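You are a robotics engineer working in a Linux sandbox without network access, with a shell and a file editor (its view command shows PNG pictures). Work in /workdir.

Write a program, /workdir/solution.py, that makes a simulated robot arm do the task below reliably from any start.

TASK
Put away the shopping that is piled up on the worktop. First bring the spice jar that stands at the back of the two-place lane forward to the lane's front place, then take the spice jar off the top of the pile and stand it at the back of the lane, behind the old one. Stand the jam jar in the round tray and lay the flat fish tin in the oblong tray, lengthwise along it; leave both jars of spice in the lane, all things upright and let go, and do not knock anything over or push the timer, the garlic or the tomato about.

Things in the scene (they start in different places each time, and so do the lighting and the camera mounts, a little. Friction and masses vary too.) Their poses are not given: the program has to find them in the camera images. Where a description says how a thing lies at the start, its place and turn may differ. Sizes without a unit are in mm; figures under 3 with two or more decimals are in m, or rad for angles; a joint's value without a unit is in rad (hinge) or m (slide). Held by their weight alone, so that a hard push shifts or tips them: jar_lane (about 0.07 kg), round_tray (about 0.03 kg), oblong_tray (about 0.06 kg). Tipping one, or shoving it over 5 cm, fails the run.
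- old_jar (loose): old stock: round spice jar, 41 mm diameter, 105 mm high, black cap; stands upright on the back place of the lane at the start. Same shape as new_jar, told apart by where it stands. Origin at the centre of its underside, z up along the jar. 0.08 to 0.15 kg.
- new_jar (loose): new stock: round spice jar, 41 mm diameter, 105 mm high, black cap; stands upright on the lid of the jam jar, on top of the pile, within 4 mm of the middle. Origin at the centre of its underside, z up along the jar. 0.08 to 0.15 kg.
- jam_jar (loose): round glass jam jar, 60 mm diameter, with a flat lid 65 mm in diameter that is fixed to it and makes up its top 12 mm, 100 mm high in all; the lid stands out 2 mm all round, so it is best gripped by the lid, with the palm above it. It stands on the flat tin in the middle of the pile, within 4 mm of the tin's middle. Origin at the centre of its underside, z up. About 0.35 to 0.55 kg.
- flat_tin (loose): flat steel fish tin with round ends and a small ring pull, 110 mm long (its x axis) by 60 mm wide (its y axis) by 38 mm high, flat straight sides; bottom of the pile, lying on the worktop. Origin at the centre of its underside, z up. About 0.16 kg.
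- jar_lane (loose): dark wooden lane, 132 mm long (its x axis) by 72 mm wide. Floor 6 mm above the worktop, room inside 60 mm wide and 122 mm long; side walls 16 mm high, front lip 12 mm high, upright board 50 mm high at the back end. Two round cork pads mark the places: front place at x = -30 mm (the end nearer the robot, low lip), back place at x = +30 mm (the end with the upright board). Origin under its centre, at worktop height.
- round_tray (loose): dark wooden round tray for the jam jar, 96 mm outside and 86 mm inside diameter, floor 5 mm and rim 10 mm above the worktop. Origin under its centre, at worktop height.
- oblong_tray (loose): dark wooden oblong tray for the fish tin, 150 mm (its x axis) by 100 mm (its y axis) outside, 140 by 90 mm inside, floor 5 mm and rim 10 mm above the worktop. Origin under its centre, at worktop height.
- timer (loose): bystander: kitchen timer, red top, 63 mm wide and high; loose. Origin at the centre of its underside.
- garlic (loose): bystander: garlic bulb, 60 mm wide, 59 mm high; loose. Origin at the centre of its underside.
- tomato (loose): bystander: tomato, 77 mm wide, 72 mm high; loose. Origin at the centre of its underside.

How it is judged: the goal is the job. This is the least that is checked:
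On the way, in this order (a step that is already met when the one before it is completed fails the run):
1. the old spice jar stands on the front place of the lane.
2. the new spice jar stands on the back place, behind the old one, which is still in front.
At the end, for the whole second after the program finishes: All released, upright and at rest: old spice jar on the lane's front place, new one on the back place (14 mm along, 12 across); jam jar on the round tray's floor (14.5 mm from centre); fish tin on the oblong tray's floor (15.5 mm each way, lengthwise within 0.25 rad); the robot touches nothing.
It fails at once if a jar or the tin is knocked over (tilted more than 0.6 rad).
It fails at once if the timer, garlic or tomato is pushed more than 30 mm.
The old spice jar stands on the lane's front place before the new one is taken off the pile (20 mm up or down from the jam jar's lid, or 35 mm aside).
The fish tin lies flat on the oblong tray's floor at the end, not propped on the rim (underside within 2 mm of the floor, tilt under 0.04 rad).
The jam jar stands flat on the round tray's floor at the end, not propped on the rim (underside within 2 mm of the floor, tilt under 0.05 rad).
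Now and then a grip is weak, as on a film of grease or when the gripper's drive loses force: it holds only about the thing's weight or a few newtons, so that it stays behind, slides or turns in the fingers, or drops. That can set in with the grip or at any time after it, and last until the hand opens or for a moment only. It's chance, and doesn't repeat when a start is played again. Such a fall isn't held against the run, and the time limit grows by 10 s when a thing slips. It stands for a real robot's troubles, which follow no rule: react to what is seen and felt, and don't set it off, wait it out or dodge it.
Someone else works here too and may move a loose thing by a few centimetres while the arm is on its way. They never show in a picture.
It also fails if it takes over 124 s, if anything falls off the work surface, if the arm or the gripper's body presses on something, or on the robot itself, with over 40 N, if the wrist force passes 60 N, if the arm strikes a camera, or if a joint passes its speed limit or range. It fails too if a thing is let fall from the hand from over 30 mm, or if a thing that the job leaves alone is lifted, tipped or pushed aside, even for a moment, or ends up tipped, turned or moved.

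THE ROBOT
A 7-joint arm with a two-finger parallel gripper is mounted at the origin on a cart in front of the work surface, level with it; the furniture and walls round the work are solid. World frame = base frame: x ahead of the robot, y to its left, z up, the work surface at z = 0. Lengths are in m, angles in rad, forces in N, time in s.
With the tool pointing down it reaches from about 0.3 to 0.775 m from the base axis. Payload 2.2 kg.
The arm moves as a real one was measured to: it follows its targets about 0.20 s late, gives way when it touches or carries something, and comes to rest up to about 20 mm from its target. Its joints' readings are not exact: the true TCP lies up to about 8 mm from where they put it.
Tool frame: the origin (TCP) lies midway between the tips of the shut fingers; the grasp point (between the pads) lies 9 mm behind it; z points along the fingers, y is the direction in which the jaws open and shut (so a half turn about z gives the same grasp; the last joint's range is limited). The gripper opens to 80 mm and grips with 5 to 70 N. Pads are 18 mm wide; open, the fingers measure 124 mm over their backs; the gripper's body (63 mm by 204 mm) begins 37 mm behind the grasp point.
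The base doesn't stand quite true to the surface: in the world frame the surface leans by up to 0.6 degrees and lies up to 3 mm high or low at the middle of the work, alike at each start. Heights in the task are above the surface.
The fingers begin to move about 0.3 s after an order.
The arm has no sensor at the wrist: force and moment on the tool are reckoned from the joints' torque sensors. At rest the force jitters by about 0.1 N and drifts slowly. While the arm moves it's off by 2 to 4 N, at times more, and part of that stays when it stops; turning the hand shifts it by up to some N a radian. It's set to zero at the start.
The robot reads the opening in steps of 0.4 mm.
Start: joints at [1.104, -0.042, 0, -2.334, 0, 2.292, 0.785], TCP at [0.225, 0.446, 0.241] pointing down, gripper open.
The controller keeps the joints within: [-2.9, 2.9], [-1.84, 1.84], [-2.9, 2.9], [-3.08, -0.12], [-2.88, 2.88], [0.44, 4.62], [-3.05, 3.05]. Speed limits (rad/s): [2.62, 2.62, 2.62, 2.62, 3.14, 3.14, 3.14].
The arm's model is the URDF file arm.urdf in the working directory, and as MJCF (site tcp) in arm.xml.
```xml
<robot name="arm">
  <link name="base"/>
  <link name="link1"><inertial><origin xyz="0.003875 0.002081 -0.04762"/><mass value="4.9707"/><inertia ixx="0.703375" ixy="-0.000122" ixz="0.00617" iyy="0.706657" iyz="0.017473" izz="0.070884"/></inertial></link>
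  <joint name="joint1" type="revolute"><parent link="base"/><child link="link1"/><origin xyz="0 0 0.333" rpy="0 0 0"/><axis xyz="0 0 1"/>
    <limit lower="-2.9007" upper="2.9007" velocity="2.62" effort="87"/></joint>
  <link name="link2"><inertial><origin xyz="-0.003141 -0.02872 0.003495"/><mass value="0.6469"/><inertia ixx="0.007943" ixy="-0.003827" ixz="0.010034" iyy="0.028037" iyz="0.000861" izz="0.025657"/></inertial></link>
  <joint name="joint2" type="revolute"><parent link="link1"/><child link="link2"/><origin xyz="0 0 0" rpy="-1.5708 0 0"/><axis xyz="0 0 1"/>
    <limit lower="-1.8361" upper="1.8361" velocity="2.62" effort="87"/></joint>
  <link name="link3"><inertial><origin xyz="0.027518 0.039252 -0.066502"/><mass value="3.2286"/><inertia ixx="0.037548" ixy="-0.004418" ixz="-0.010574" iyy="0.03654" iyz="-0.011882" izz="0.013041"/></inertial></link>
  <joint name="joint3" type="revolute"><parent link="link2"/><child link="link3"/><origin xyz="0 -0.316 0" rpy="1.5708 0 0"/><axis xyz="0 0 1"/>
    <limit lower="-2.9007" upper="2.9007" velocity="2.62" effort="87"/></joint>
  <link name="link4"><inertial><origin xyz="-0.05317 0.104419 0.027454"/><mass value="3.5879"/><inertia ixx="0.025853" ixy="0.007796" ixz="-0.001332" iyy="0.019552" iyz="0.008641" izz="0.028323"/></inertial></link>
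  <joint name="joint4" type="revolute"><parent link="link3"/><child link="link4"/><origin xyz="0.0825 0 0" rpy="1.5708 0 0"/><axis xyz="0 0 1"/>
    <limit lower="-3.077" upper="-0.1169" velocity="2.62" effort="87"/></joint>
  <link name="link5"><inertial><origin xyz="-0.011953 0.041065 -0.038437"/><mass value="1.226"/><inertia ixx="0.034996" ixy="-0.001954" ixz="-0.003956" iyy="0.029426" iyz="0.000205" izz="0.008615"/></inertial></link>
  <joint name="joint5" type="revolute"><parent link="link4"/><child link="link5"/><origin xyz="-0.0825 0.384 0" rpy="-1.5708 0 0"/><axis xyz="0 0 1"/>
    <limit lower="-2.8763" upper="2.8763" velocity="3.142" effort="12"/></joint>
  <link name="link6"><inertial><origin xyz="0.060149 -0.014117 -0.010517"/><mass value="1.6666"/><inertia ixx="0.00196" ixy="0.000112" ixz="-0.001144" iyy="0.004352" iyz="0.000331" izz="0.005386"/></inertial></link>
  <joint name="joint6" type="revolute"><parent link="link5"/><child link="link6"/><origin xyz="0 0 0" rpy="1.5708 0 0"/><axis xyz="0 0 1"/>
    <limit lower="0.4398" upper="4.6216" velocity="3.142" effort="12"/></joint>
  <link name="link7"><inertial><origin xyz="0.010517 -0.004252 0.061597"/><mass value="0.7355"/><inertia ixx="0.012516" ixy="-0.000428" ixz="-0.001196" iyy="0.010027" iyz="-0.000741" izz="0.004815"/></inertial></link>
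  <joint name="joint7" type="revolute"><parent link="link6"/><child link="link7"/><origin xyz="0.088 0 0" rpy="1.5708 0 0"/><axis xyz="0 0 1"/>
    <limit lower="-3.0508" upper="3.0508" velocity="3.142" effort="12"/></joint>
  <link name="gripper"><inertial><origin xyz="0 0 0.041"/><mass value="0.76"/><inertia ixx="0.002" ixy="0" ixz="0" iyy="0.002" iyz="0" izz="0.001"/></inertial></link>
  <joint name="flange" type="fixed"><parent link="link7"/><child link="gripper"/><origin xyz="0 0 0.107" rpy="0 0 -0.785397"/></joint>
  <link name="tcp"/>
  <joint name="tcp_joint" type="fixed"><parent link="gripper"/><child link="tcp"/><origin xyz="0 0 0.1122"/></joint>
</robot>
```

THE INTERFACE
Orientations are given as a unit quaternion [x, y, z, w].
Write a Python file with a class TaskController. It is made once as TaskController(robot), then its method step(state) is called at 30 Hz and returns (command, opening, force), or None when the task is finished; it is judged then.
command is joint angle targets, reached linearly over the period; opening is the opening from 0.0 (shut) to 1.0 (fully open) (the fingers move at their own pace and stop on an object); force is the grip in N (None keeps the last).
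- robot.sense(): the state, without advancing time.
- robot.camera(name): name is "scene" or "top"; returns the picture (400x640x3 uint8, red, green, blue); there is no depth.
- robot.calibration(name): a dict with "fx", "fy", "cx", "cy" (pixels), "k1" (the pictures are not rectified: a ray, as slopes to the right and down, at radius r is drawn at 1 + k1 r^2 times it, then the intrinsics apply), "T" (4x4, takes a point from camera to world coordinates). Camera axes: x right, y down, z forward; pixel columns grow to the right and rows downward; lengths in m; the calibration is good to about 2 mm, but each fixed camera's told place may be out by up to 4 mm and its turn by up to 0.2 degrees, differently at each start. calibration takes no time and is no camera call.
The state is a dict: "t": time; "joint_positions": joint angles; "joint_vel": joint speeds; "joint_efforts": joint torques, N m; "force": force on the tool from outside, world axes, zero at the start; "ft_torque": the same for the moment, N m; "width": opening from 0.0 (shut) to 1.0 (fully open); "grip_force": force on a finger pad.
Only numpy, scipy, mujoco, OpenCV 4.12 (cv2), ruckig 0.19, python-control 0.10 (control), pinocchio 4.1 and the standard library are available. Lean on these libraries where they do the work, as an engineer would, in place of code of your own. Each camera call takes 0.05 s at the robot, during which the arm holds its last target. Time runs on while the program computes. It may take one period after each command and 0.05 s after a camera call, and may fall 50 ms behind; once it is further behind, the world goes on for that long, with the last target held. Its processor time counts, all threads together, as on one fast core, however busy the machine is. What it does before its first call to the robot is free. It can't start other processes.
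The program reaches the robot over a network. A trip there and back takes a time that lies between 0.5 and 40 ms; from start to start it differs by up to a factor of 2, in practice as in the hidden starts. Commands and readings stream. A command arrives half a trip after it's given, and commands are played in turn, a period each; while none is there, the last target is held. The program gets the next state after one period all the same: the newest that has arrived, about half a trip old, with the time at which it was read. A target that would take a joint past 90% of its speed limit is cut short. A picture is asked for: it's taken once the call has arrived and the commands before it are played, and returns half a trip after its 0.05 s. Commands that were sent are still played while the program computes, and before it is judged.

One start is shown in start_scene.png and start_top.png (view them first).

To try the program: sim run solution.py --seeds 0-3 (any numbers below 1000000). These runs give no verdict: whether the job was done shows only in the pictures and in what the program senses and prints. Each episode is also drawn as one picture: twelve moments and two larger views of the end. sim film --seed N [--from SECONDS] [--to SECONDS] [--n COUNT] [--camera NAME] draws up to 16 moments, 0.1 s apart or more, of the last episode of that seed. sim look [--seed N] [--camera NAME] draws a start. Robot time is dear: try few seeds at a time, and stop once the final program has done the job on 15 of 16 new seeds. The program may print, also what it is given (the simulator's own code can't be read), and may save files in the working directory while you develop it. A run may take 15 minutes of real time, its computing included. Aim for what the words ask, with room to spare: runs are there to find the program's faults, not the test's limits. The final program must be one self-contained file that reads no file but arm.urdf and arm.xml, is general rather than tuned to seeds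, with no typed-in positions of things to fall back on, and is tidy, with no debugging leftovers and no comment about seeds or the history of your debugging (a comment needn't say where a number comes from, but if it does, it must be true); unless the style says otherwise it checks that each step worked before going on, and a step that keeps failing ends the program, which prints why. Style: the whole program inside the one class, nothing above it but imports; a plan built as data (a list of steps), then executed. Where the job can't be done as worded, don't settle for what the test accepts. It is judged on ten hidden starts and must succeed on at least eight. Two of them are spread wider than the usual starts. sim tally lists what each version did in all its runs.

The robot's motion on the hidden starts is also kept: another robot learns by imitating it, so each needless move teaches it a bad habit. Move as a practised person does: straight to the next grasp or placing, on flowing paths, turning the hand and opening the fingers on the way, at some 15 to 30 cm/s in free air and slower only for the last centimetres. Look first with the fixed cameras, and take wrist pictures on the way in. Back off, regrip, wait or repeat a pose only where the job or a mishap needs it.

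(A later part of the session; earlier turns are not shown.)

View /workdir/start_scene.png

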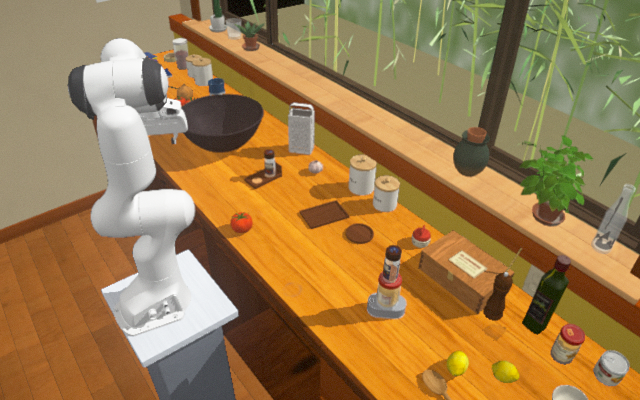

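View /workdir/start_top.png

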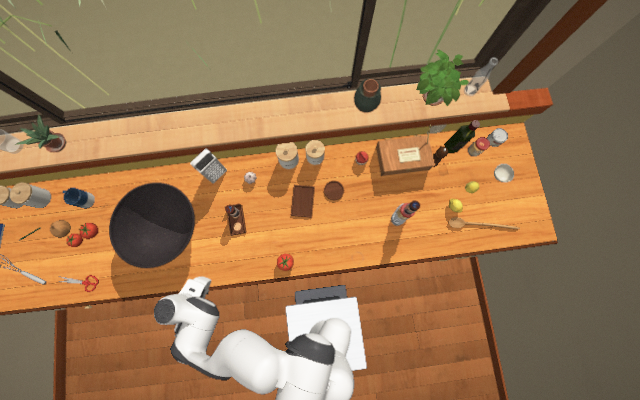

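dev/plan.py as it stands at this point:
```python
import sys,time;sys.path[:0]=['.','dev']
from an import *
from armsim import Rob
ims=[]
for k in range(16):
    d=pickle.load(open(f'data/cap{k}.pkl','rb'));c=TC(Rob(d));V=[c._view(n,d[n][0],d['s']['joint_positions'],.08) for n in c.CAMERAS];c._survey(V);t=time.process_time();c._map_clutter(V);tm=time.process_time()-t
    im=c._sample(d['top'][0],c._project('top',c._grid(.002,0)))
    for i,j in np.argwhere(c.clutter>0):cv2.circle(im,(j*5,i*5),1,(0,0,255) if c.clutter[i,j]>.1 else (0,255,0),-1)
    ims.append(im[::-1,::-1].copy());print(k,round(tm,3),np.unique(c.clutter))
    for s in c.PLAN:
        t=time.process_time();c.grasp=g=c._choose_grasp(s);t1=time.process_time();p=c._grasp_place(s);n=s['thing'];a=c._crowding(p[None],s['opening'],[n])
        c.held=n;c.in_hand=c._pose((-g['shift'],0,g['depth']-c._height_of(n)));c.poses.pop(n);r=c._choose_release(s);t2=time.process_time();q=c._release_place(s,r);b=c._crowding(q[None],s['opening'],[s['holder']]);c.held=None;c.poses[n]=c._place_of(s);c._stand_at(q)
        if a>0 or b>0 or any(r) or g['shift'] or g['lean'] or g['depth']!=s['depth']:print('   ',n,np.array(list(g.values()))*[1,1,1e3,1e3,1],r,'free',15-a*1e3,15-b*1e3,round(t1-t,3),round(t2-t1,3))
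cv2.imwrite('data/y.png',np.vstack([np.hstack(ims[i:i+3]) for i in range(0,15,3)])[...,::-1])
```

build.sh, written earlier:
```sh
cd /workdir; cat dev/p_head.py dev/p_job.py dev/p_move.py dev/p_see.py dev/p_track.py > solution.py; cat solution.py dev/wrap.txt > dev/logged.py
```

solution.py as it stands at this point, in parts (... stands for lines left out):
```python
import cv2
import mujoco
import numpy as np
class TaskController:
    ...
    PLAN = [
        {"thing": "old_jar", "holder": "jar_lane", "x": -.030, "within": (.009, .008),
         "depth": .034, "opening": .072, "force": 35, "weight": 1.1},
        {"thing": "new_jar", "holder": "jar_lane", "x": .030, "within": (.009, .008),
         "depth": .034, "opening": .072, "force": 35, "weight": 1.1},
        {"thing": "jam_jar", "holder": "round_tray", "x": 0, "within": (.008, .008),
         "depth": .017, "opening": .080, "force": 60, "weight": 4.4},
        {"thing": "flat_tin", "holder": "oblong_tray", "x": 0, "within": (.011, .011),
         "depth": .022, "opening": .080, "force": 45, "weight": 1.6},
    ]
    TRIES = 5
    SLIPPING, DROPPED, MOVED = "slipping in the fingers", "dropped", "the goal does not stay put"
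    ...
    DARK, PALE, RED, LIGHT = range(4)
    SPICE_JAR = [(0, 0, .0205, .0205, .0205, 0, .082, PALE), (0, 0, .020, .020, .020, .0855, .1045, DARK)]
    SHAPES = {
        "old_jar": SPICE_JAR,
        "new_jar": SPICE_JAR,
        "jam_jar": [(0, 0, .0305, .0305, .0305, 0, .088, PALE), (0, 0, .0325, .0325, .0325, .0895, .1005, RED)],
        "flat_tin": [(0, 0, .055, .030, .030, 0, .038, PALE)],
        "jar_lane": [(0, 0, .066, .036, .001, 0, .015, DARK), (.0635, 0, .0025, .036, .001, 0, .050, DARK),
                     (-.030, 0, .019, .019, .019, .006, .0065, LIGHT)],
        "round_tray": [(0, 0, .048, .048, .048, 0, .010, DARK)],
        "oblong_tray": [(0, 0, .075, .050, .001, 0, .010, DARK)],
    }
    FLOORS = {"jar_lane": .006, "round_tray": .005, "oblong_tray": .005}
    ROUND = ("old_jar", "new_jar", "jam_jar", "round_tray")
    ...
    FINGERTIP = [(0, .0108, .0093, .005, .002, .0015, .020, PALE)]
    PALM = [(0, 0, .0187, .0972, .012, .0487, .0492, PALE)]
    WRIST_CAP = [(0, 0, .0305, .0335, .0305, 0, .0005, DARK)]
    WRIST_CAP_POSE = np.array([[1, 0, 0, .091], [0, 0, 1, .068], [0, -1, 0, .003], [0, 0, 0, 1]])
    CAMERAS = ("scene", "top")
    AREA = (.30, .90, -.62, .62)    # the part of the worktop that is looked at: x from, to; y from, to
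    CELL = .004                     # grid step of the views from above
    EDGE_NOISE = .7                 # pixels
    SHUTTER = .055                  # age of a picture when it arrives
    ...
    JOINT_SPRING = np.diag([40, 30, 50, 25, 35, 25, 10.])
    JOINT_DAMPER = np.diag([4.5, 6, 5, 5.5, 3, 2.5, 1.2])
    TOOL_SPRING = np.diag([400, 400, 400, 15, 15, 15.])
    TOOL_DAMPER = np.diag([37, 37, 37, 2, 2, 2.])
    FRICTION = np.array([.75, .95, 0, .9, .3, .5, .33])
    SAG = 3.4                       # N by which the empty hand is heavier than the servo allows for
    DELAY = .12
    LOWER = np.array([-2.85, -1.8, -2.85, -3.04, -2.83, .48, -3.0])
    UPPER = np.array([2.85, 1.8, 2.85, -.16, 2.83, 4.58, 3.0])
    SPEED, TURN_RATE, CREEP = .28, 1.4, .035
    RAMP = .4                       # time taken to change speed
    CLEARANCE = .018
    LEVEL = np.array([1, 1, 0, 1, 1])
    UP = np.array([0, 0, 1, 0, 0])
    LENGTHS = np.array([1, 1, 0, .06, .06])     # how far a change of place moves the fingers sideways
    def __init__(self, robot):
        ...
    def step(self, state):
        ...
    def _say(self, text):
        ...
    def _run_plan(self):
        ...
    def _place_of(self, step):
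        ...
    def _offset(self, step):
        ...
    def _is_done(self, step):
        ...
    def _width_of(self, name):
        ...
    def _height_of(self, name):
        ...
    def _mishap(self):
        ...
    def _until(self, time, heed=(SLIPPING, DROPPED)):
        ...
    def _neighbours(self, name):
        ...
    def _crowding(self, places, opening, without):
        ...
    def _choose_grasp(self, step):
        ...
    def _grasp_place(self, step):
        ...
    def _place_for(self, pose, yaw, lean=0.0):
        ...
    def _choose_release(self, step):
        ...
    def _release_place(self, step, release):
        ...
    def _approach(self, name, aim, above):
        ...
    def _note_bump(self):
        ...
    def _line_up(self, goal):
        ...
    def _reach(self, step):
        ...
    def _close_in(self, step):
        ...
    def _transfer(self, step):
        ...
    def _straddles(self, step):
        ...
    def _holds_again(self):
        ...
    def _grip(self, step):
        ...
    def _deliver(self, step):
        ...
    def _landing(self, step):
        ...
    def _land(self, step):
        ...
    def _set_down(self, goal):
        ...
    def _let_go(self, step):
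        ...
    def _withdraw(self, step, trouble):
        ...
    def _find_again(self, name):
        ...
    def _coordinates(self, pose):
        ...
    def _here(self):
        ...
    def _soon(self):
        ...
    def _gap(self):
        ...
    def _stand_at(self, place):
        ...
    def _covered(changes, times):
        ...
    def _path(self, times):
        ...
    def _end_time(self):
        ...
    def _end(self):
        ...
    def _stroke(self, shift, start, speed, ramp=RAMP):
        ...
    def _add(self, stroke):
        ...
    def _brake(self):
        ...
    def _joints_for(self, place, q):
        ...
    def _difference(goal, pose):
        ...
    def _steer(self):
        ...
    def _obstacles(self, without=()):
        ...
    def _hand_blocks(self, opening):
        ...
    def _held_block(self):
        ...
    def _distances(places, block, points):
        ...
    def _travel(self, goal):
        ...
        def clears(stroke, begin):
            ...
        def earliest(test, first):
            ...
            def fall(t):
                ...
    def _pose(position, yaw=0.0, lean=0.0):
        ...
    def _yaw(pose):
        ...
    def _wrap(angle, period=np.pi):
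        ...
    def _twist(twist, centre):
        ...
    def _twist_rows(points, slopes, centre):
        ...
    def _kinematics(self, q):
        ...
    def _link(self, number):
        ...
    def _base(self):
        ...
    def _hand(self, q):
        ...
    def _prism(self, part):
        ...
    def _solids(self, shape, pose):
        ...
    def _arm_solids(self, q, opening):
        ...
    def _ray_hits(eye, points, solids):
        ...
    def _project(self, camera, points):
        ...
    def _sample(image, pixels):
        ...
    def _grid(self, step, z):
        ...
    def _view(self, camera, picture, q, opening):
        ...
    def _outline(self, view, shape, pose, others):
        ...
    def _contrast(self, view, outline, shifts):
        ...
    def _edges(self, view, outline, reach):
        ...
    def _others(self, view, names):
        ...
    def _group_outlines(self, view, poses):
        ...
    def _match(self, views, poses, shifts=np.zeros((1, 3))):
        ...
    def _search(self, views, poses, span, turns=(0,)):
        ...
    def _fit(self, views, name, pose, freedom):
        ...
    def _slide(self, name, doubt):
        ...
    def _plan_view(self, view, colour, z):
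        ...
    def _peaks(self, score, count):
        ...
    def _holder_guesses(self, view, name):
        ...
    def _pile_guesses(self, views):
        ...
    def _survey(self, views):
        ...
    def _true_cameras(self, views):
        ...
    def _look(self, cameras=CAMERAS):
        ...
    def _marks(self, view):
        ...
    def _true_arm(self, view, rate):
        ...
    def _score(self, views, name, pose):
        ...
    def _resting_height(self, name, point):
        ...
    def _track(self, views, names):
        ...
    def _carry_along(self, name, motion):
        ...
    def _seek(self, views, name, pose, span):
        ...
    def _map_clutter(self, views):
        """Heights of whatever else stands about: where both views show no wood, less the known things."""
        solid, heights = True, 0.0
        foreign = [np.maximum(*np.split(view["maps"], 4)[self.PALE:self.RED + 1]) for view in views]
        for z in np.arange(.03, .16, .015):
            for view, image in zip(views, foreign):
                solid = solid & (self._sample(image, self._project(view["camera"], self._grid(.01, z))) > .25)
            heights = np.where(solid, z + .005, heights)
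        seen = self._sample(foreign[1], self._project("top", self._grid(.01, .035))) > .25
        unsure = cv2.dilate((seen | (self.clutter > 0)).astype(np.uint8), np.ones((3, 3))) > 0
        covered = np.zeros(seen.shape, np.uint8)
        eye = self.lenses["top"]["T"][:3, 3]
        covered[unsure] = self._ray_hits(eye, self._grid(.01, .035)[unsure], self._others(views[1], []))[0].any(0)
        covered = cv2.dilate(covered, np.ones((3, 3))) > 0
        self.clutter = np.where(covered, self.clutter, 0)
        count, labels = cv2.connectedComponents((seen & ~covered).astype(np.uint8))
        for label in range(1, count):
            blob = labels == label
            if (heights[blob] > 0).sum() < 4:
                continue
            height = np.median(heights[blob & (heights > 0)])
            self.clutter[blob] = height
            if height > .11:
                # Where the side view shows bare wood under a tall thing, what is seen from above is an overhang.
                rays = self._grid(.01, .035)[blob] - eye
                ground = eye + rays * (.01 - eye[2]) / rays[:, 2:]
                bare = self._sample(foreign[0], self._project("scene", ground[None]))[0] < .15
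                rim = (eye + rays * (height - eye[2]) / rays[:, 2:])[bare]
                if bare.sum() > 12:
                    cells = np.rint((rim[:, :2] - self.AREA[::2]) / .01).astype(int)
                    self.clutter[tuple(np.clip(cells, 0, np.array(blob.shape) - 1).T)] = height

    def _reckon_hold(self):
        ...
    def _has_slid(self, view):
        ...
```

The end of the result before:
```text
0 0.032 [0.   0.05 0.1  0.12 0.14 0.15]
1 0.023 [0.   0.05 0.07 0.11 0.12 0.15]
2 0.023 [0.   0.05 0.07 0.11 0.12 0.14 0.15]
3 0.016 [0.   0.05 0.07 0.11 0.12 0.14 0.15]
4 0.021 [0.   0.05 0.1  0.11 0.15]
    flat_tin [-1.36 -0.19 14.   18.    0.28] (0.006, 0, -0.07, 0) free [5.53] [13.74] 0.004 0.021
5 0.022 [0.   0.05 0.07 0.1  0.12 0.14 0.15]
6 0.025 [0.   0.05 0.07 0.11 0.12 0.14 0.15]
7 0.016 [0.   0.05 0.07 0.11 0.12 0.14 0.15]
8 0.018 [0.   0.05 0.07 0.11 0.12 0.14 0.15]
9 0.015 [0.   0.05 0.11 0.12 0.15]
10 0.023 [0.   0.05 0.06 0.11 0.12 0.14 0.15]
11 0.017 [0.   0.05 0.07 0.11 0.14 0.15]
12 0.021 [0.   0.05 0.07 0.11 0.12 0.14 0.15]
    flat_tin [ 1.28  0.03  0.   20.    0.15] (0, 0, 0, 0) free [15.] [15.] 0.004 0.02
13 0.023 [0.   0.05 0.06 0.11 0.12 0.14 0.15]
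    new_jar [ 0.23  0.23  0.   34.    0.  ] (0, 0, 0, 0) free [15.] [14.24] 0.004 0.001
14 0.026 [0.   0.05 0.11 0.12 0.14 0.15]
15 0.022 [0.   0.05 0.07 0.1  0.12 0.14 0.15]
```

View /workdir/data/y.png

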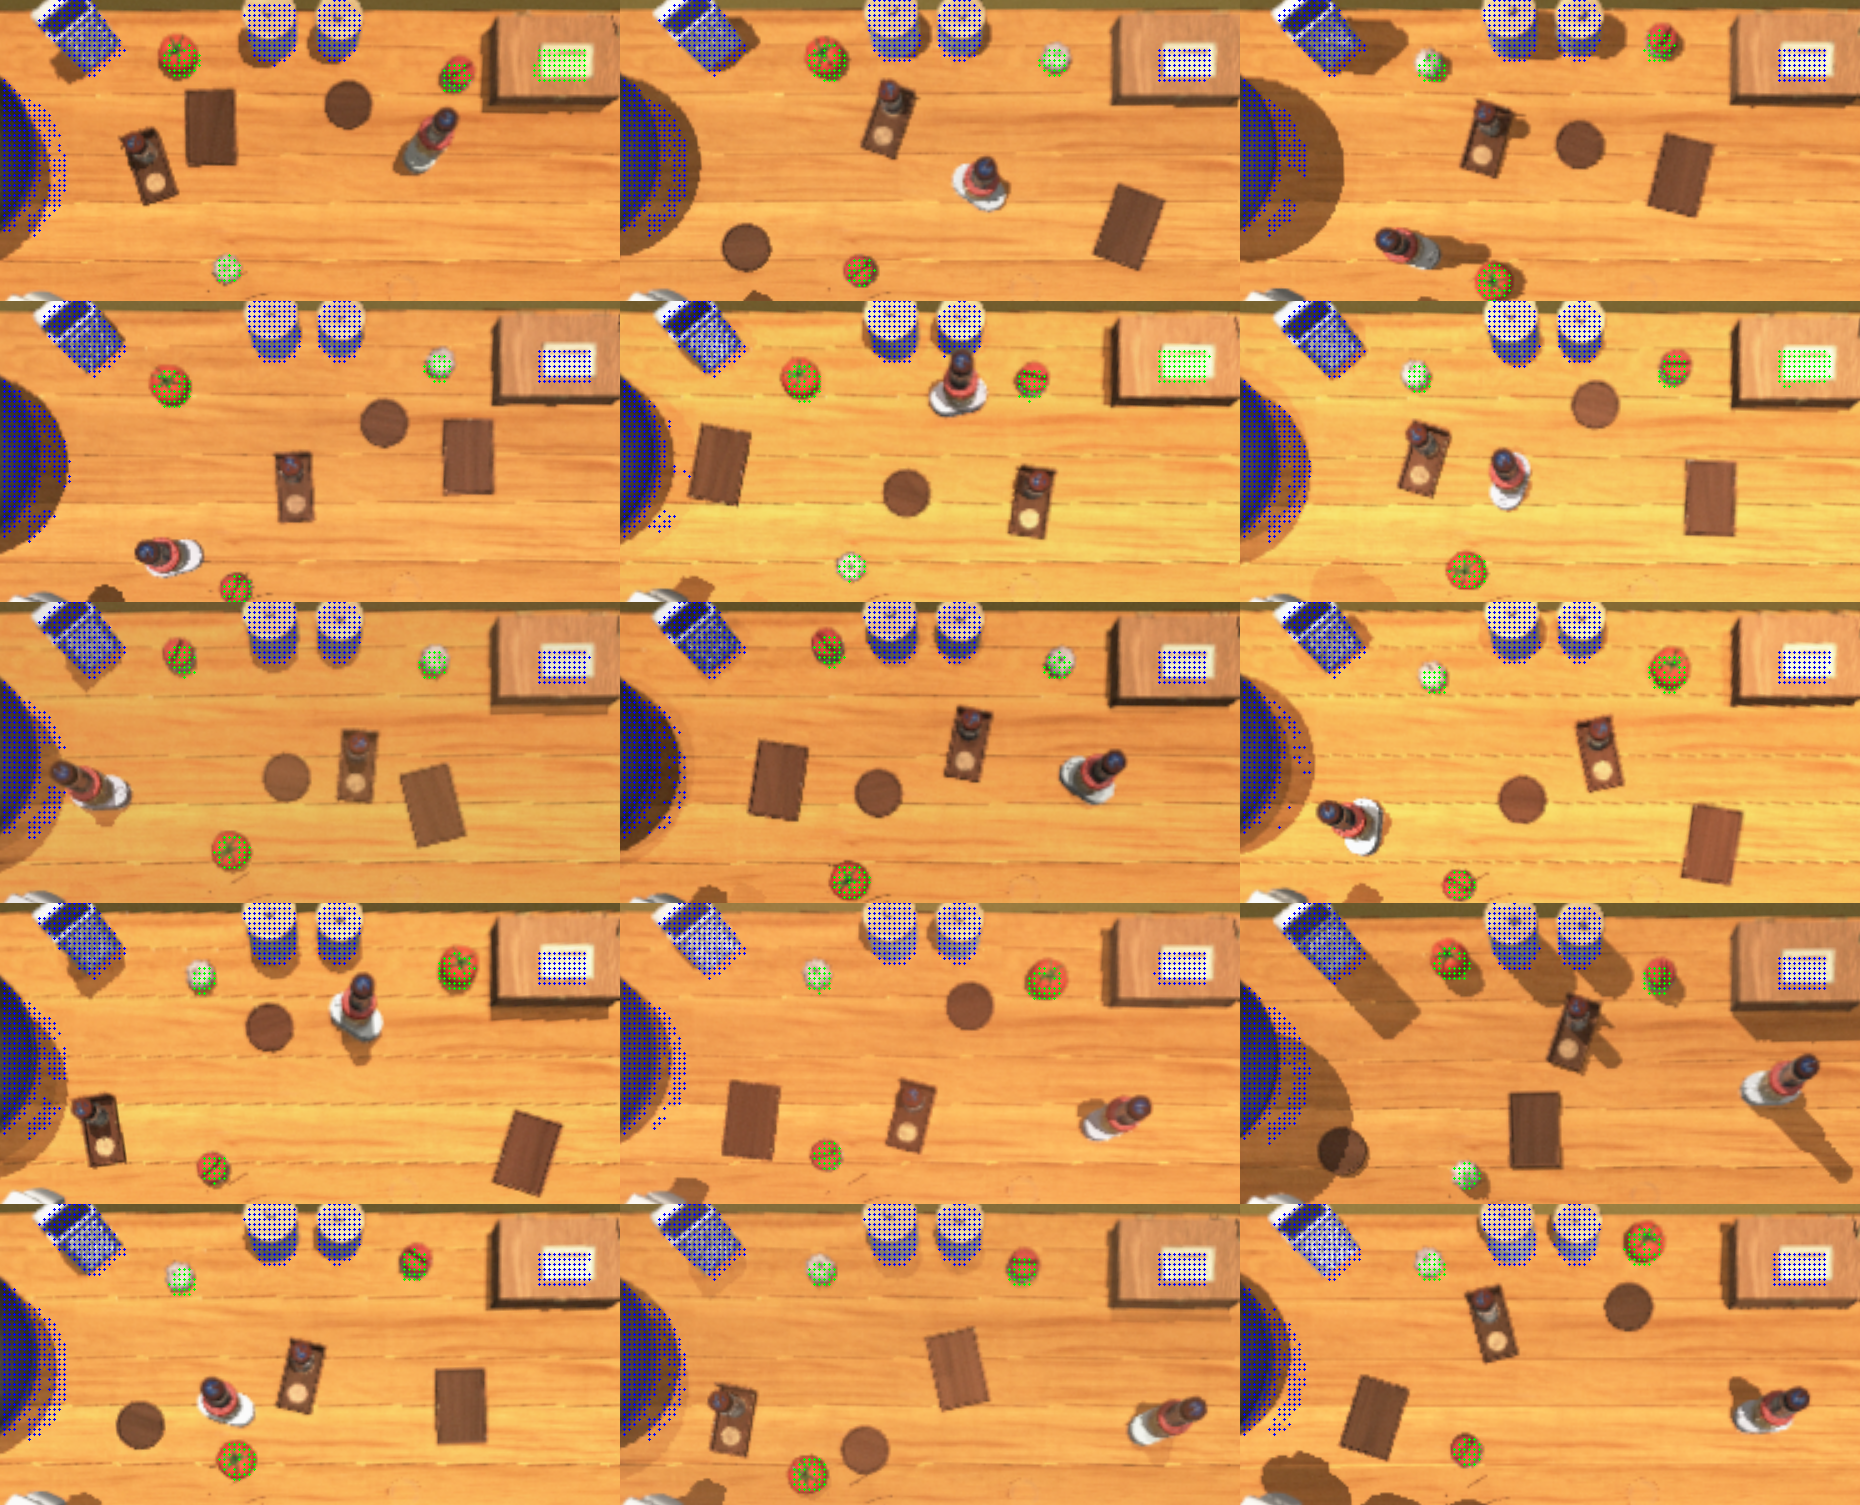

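```bash
cd /workdir; python - <<'E'
exec(open('dev/ed.py').read())
sub(T,'self._sample(foreign[0], self._project("scene", ground[None]))[0] < .15','self._sample(foreign[0], self._project("scene", ground[None]))[0] < .38')
E
sh dev/build.sh; OMP_NUM_THREADS=1 python dev/plan.py | grep '^  '; sim run dev/logged.py --seeds 4-7
```

View /workdir/data/y.png

```text
    flat_tin [-1.36 -0.19  0.   18.    0.28] (0, -0.007, 0, 0.36) free [4.49] [-2.44] 0.003 0.015
    flat_tin [ 1.28  0.03  0.   20.    0.15] (0, 0, 0, 0) free [15.] [15.] 0.004 0.019
    new_jar [ 0.23  0.23  0.   34.    0.  ] (0, 0, 0, 0) free [15.] [14.24] 0.007 0.001
seed 4: ran (27.41 s, 0.74 s of it while the program computed)
  peaks (forces smoothed over 0.04 s; joint_speed as a share of its limit): {'wrist_N': 5.79, 'joint_speed': 0.37}
  printed:
    log 221b
     25.6 s: all put away; off their places by (along, across, mm): old_jar [1.6 3.1], new_jar [3.7 1.5], jam_jar [2.2 1.1], flat_tin [ 0.9 -0.2]
seed 5: ran (32.62 s, 0.75 s of it while the program computed)
  peaks (forces smoothed over 0.04 s; joint_speed as a share of its limit): {'wrist_N': 10.79, 'joint_speed': 0.46}
  printed:
    log 0081
      9.2 s: new_jar: new_jar is not where it was
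     30.8 s: all put away; off their places by (along, across, mm): old_jar [ 1.6 -0.4], new_jar [ 3.9 -0.9], jam_jar [ 2. -3.], flat_tin [ 1.4 -6.3]
seed 6: ran (33.39 s, 0.33 s of it while the program computed)
  peaks (forces smoothed over 0.04 s; joint_speed as a share of its limit): {'wrist_N': 8.39, 'joint_speed': 0.33}
  printed:
    log e6ba
     31.8 s: all put away; off their places by (along, across, mm): old_jar [1.2 0.2], new_jar [ 4.6 -2.9], jam_jar [ 1.1 -0.4], flat_tin [ 2.8 -0.8]
seed 7: ran (30.66 s, 0.62 s of it while the program computed)
  peaks (forces smoothed over 0.04 s; joint_speed as a share of its limit): {'wrist_N': 9.15, 'joint_speed': 0.52}
  printed:
    log 14f7
     28.8 s: all put away; off their places by (along, across, mm): old_jar [-2.6 -1. ], new_jar [ 0.8 -1.3], jam_jar [ 0.1 -2. ], flat_tin [2.8 0.6]
seed 4 drawn, picture: /workdir/pics/film_30_4.png
seed 5 drawn, picture: /workdir/pics/film_30_5.png
seed 6 drawn, picture: /workdir/pics/film_30_6.png
seed 7 drawn, picture: /workdir/pics/film_30_7.png
4 run
```

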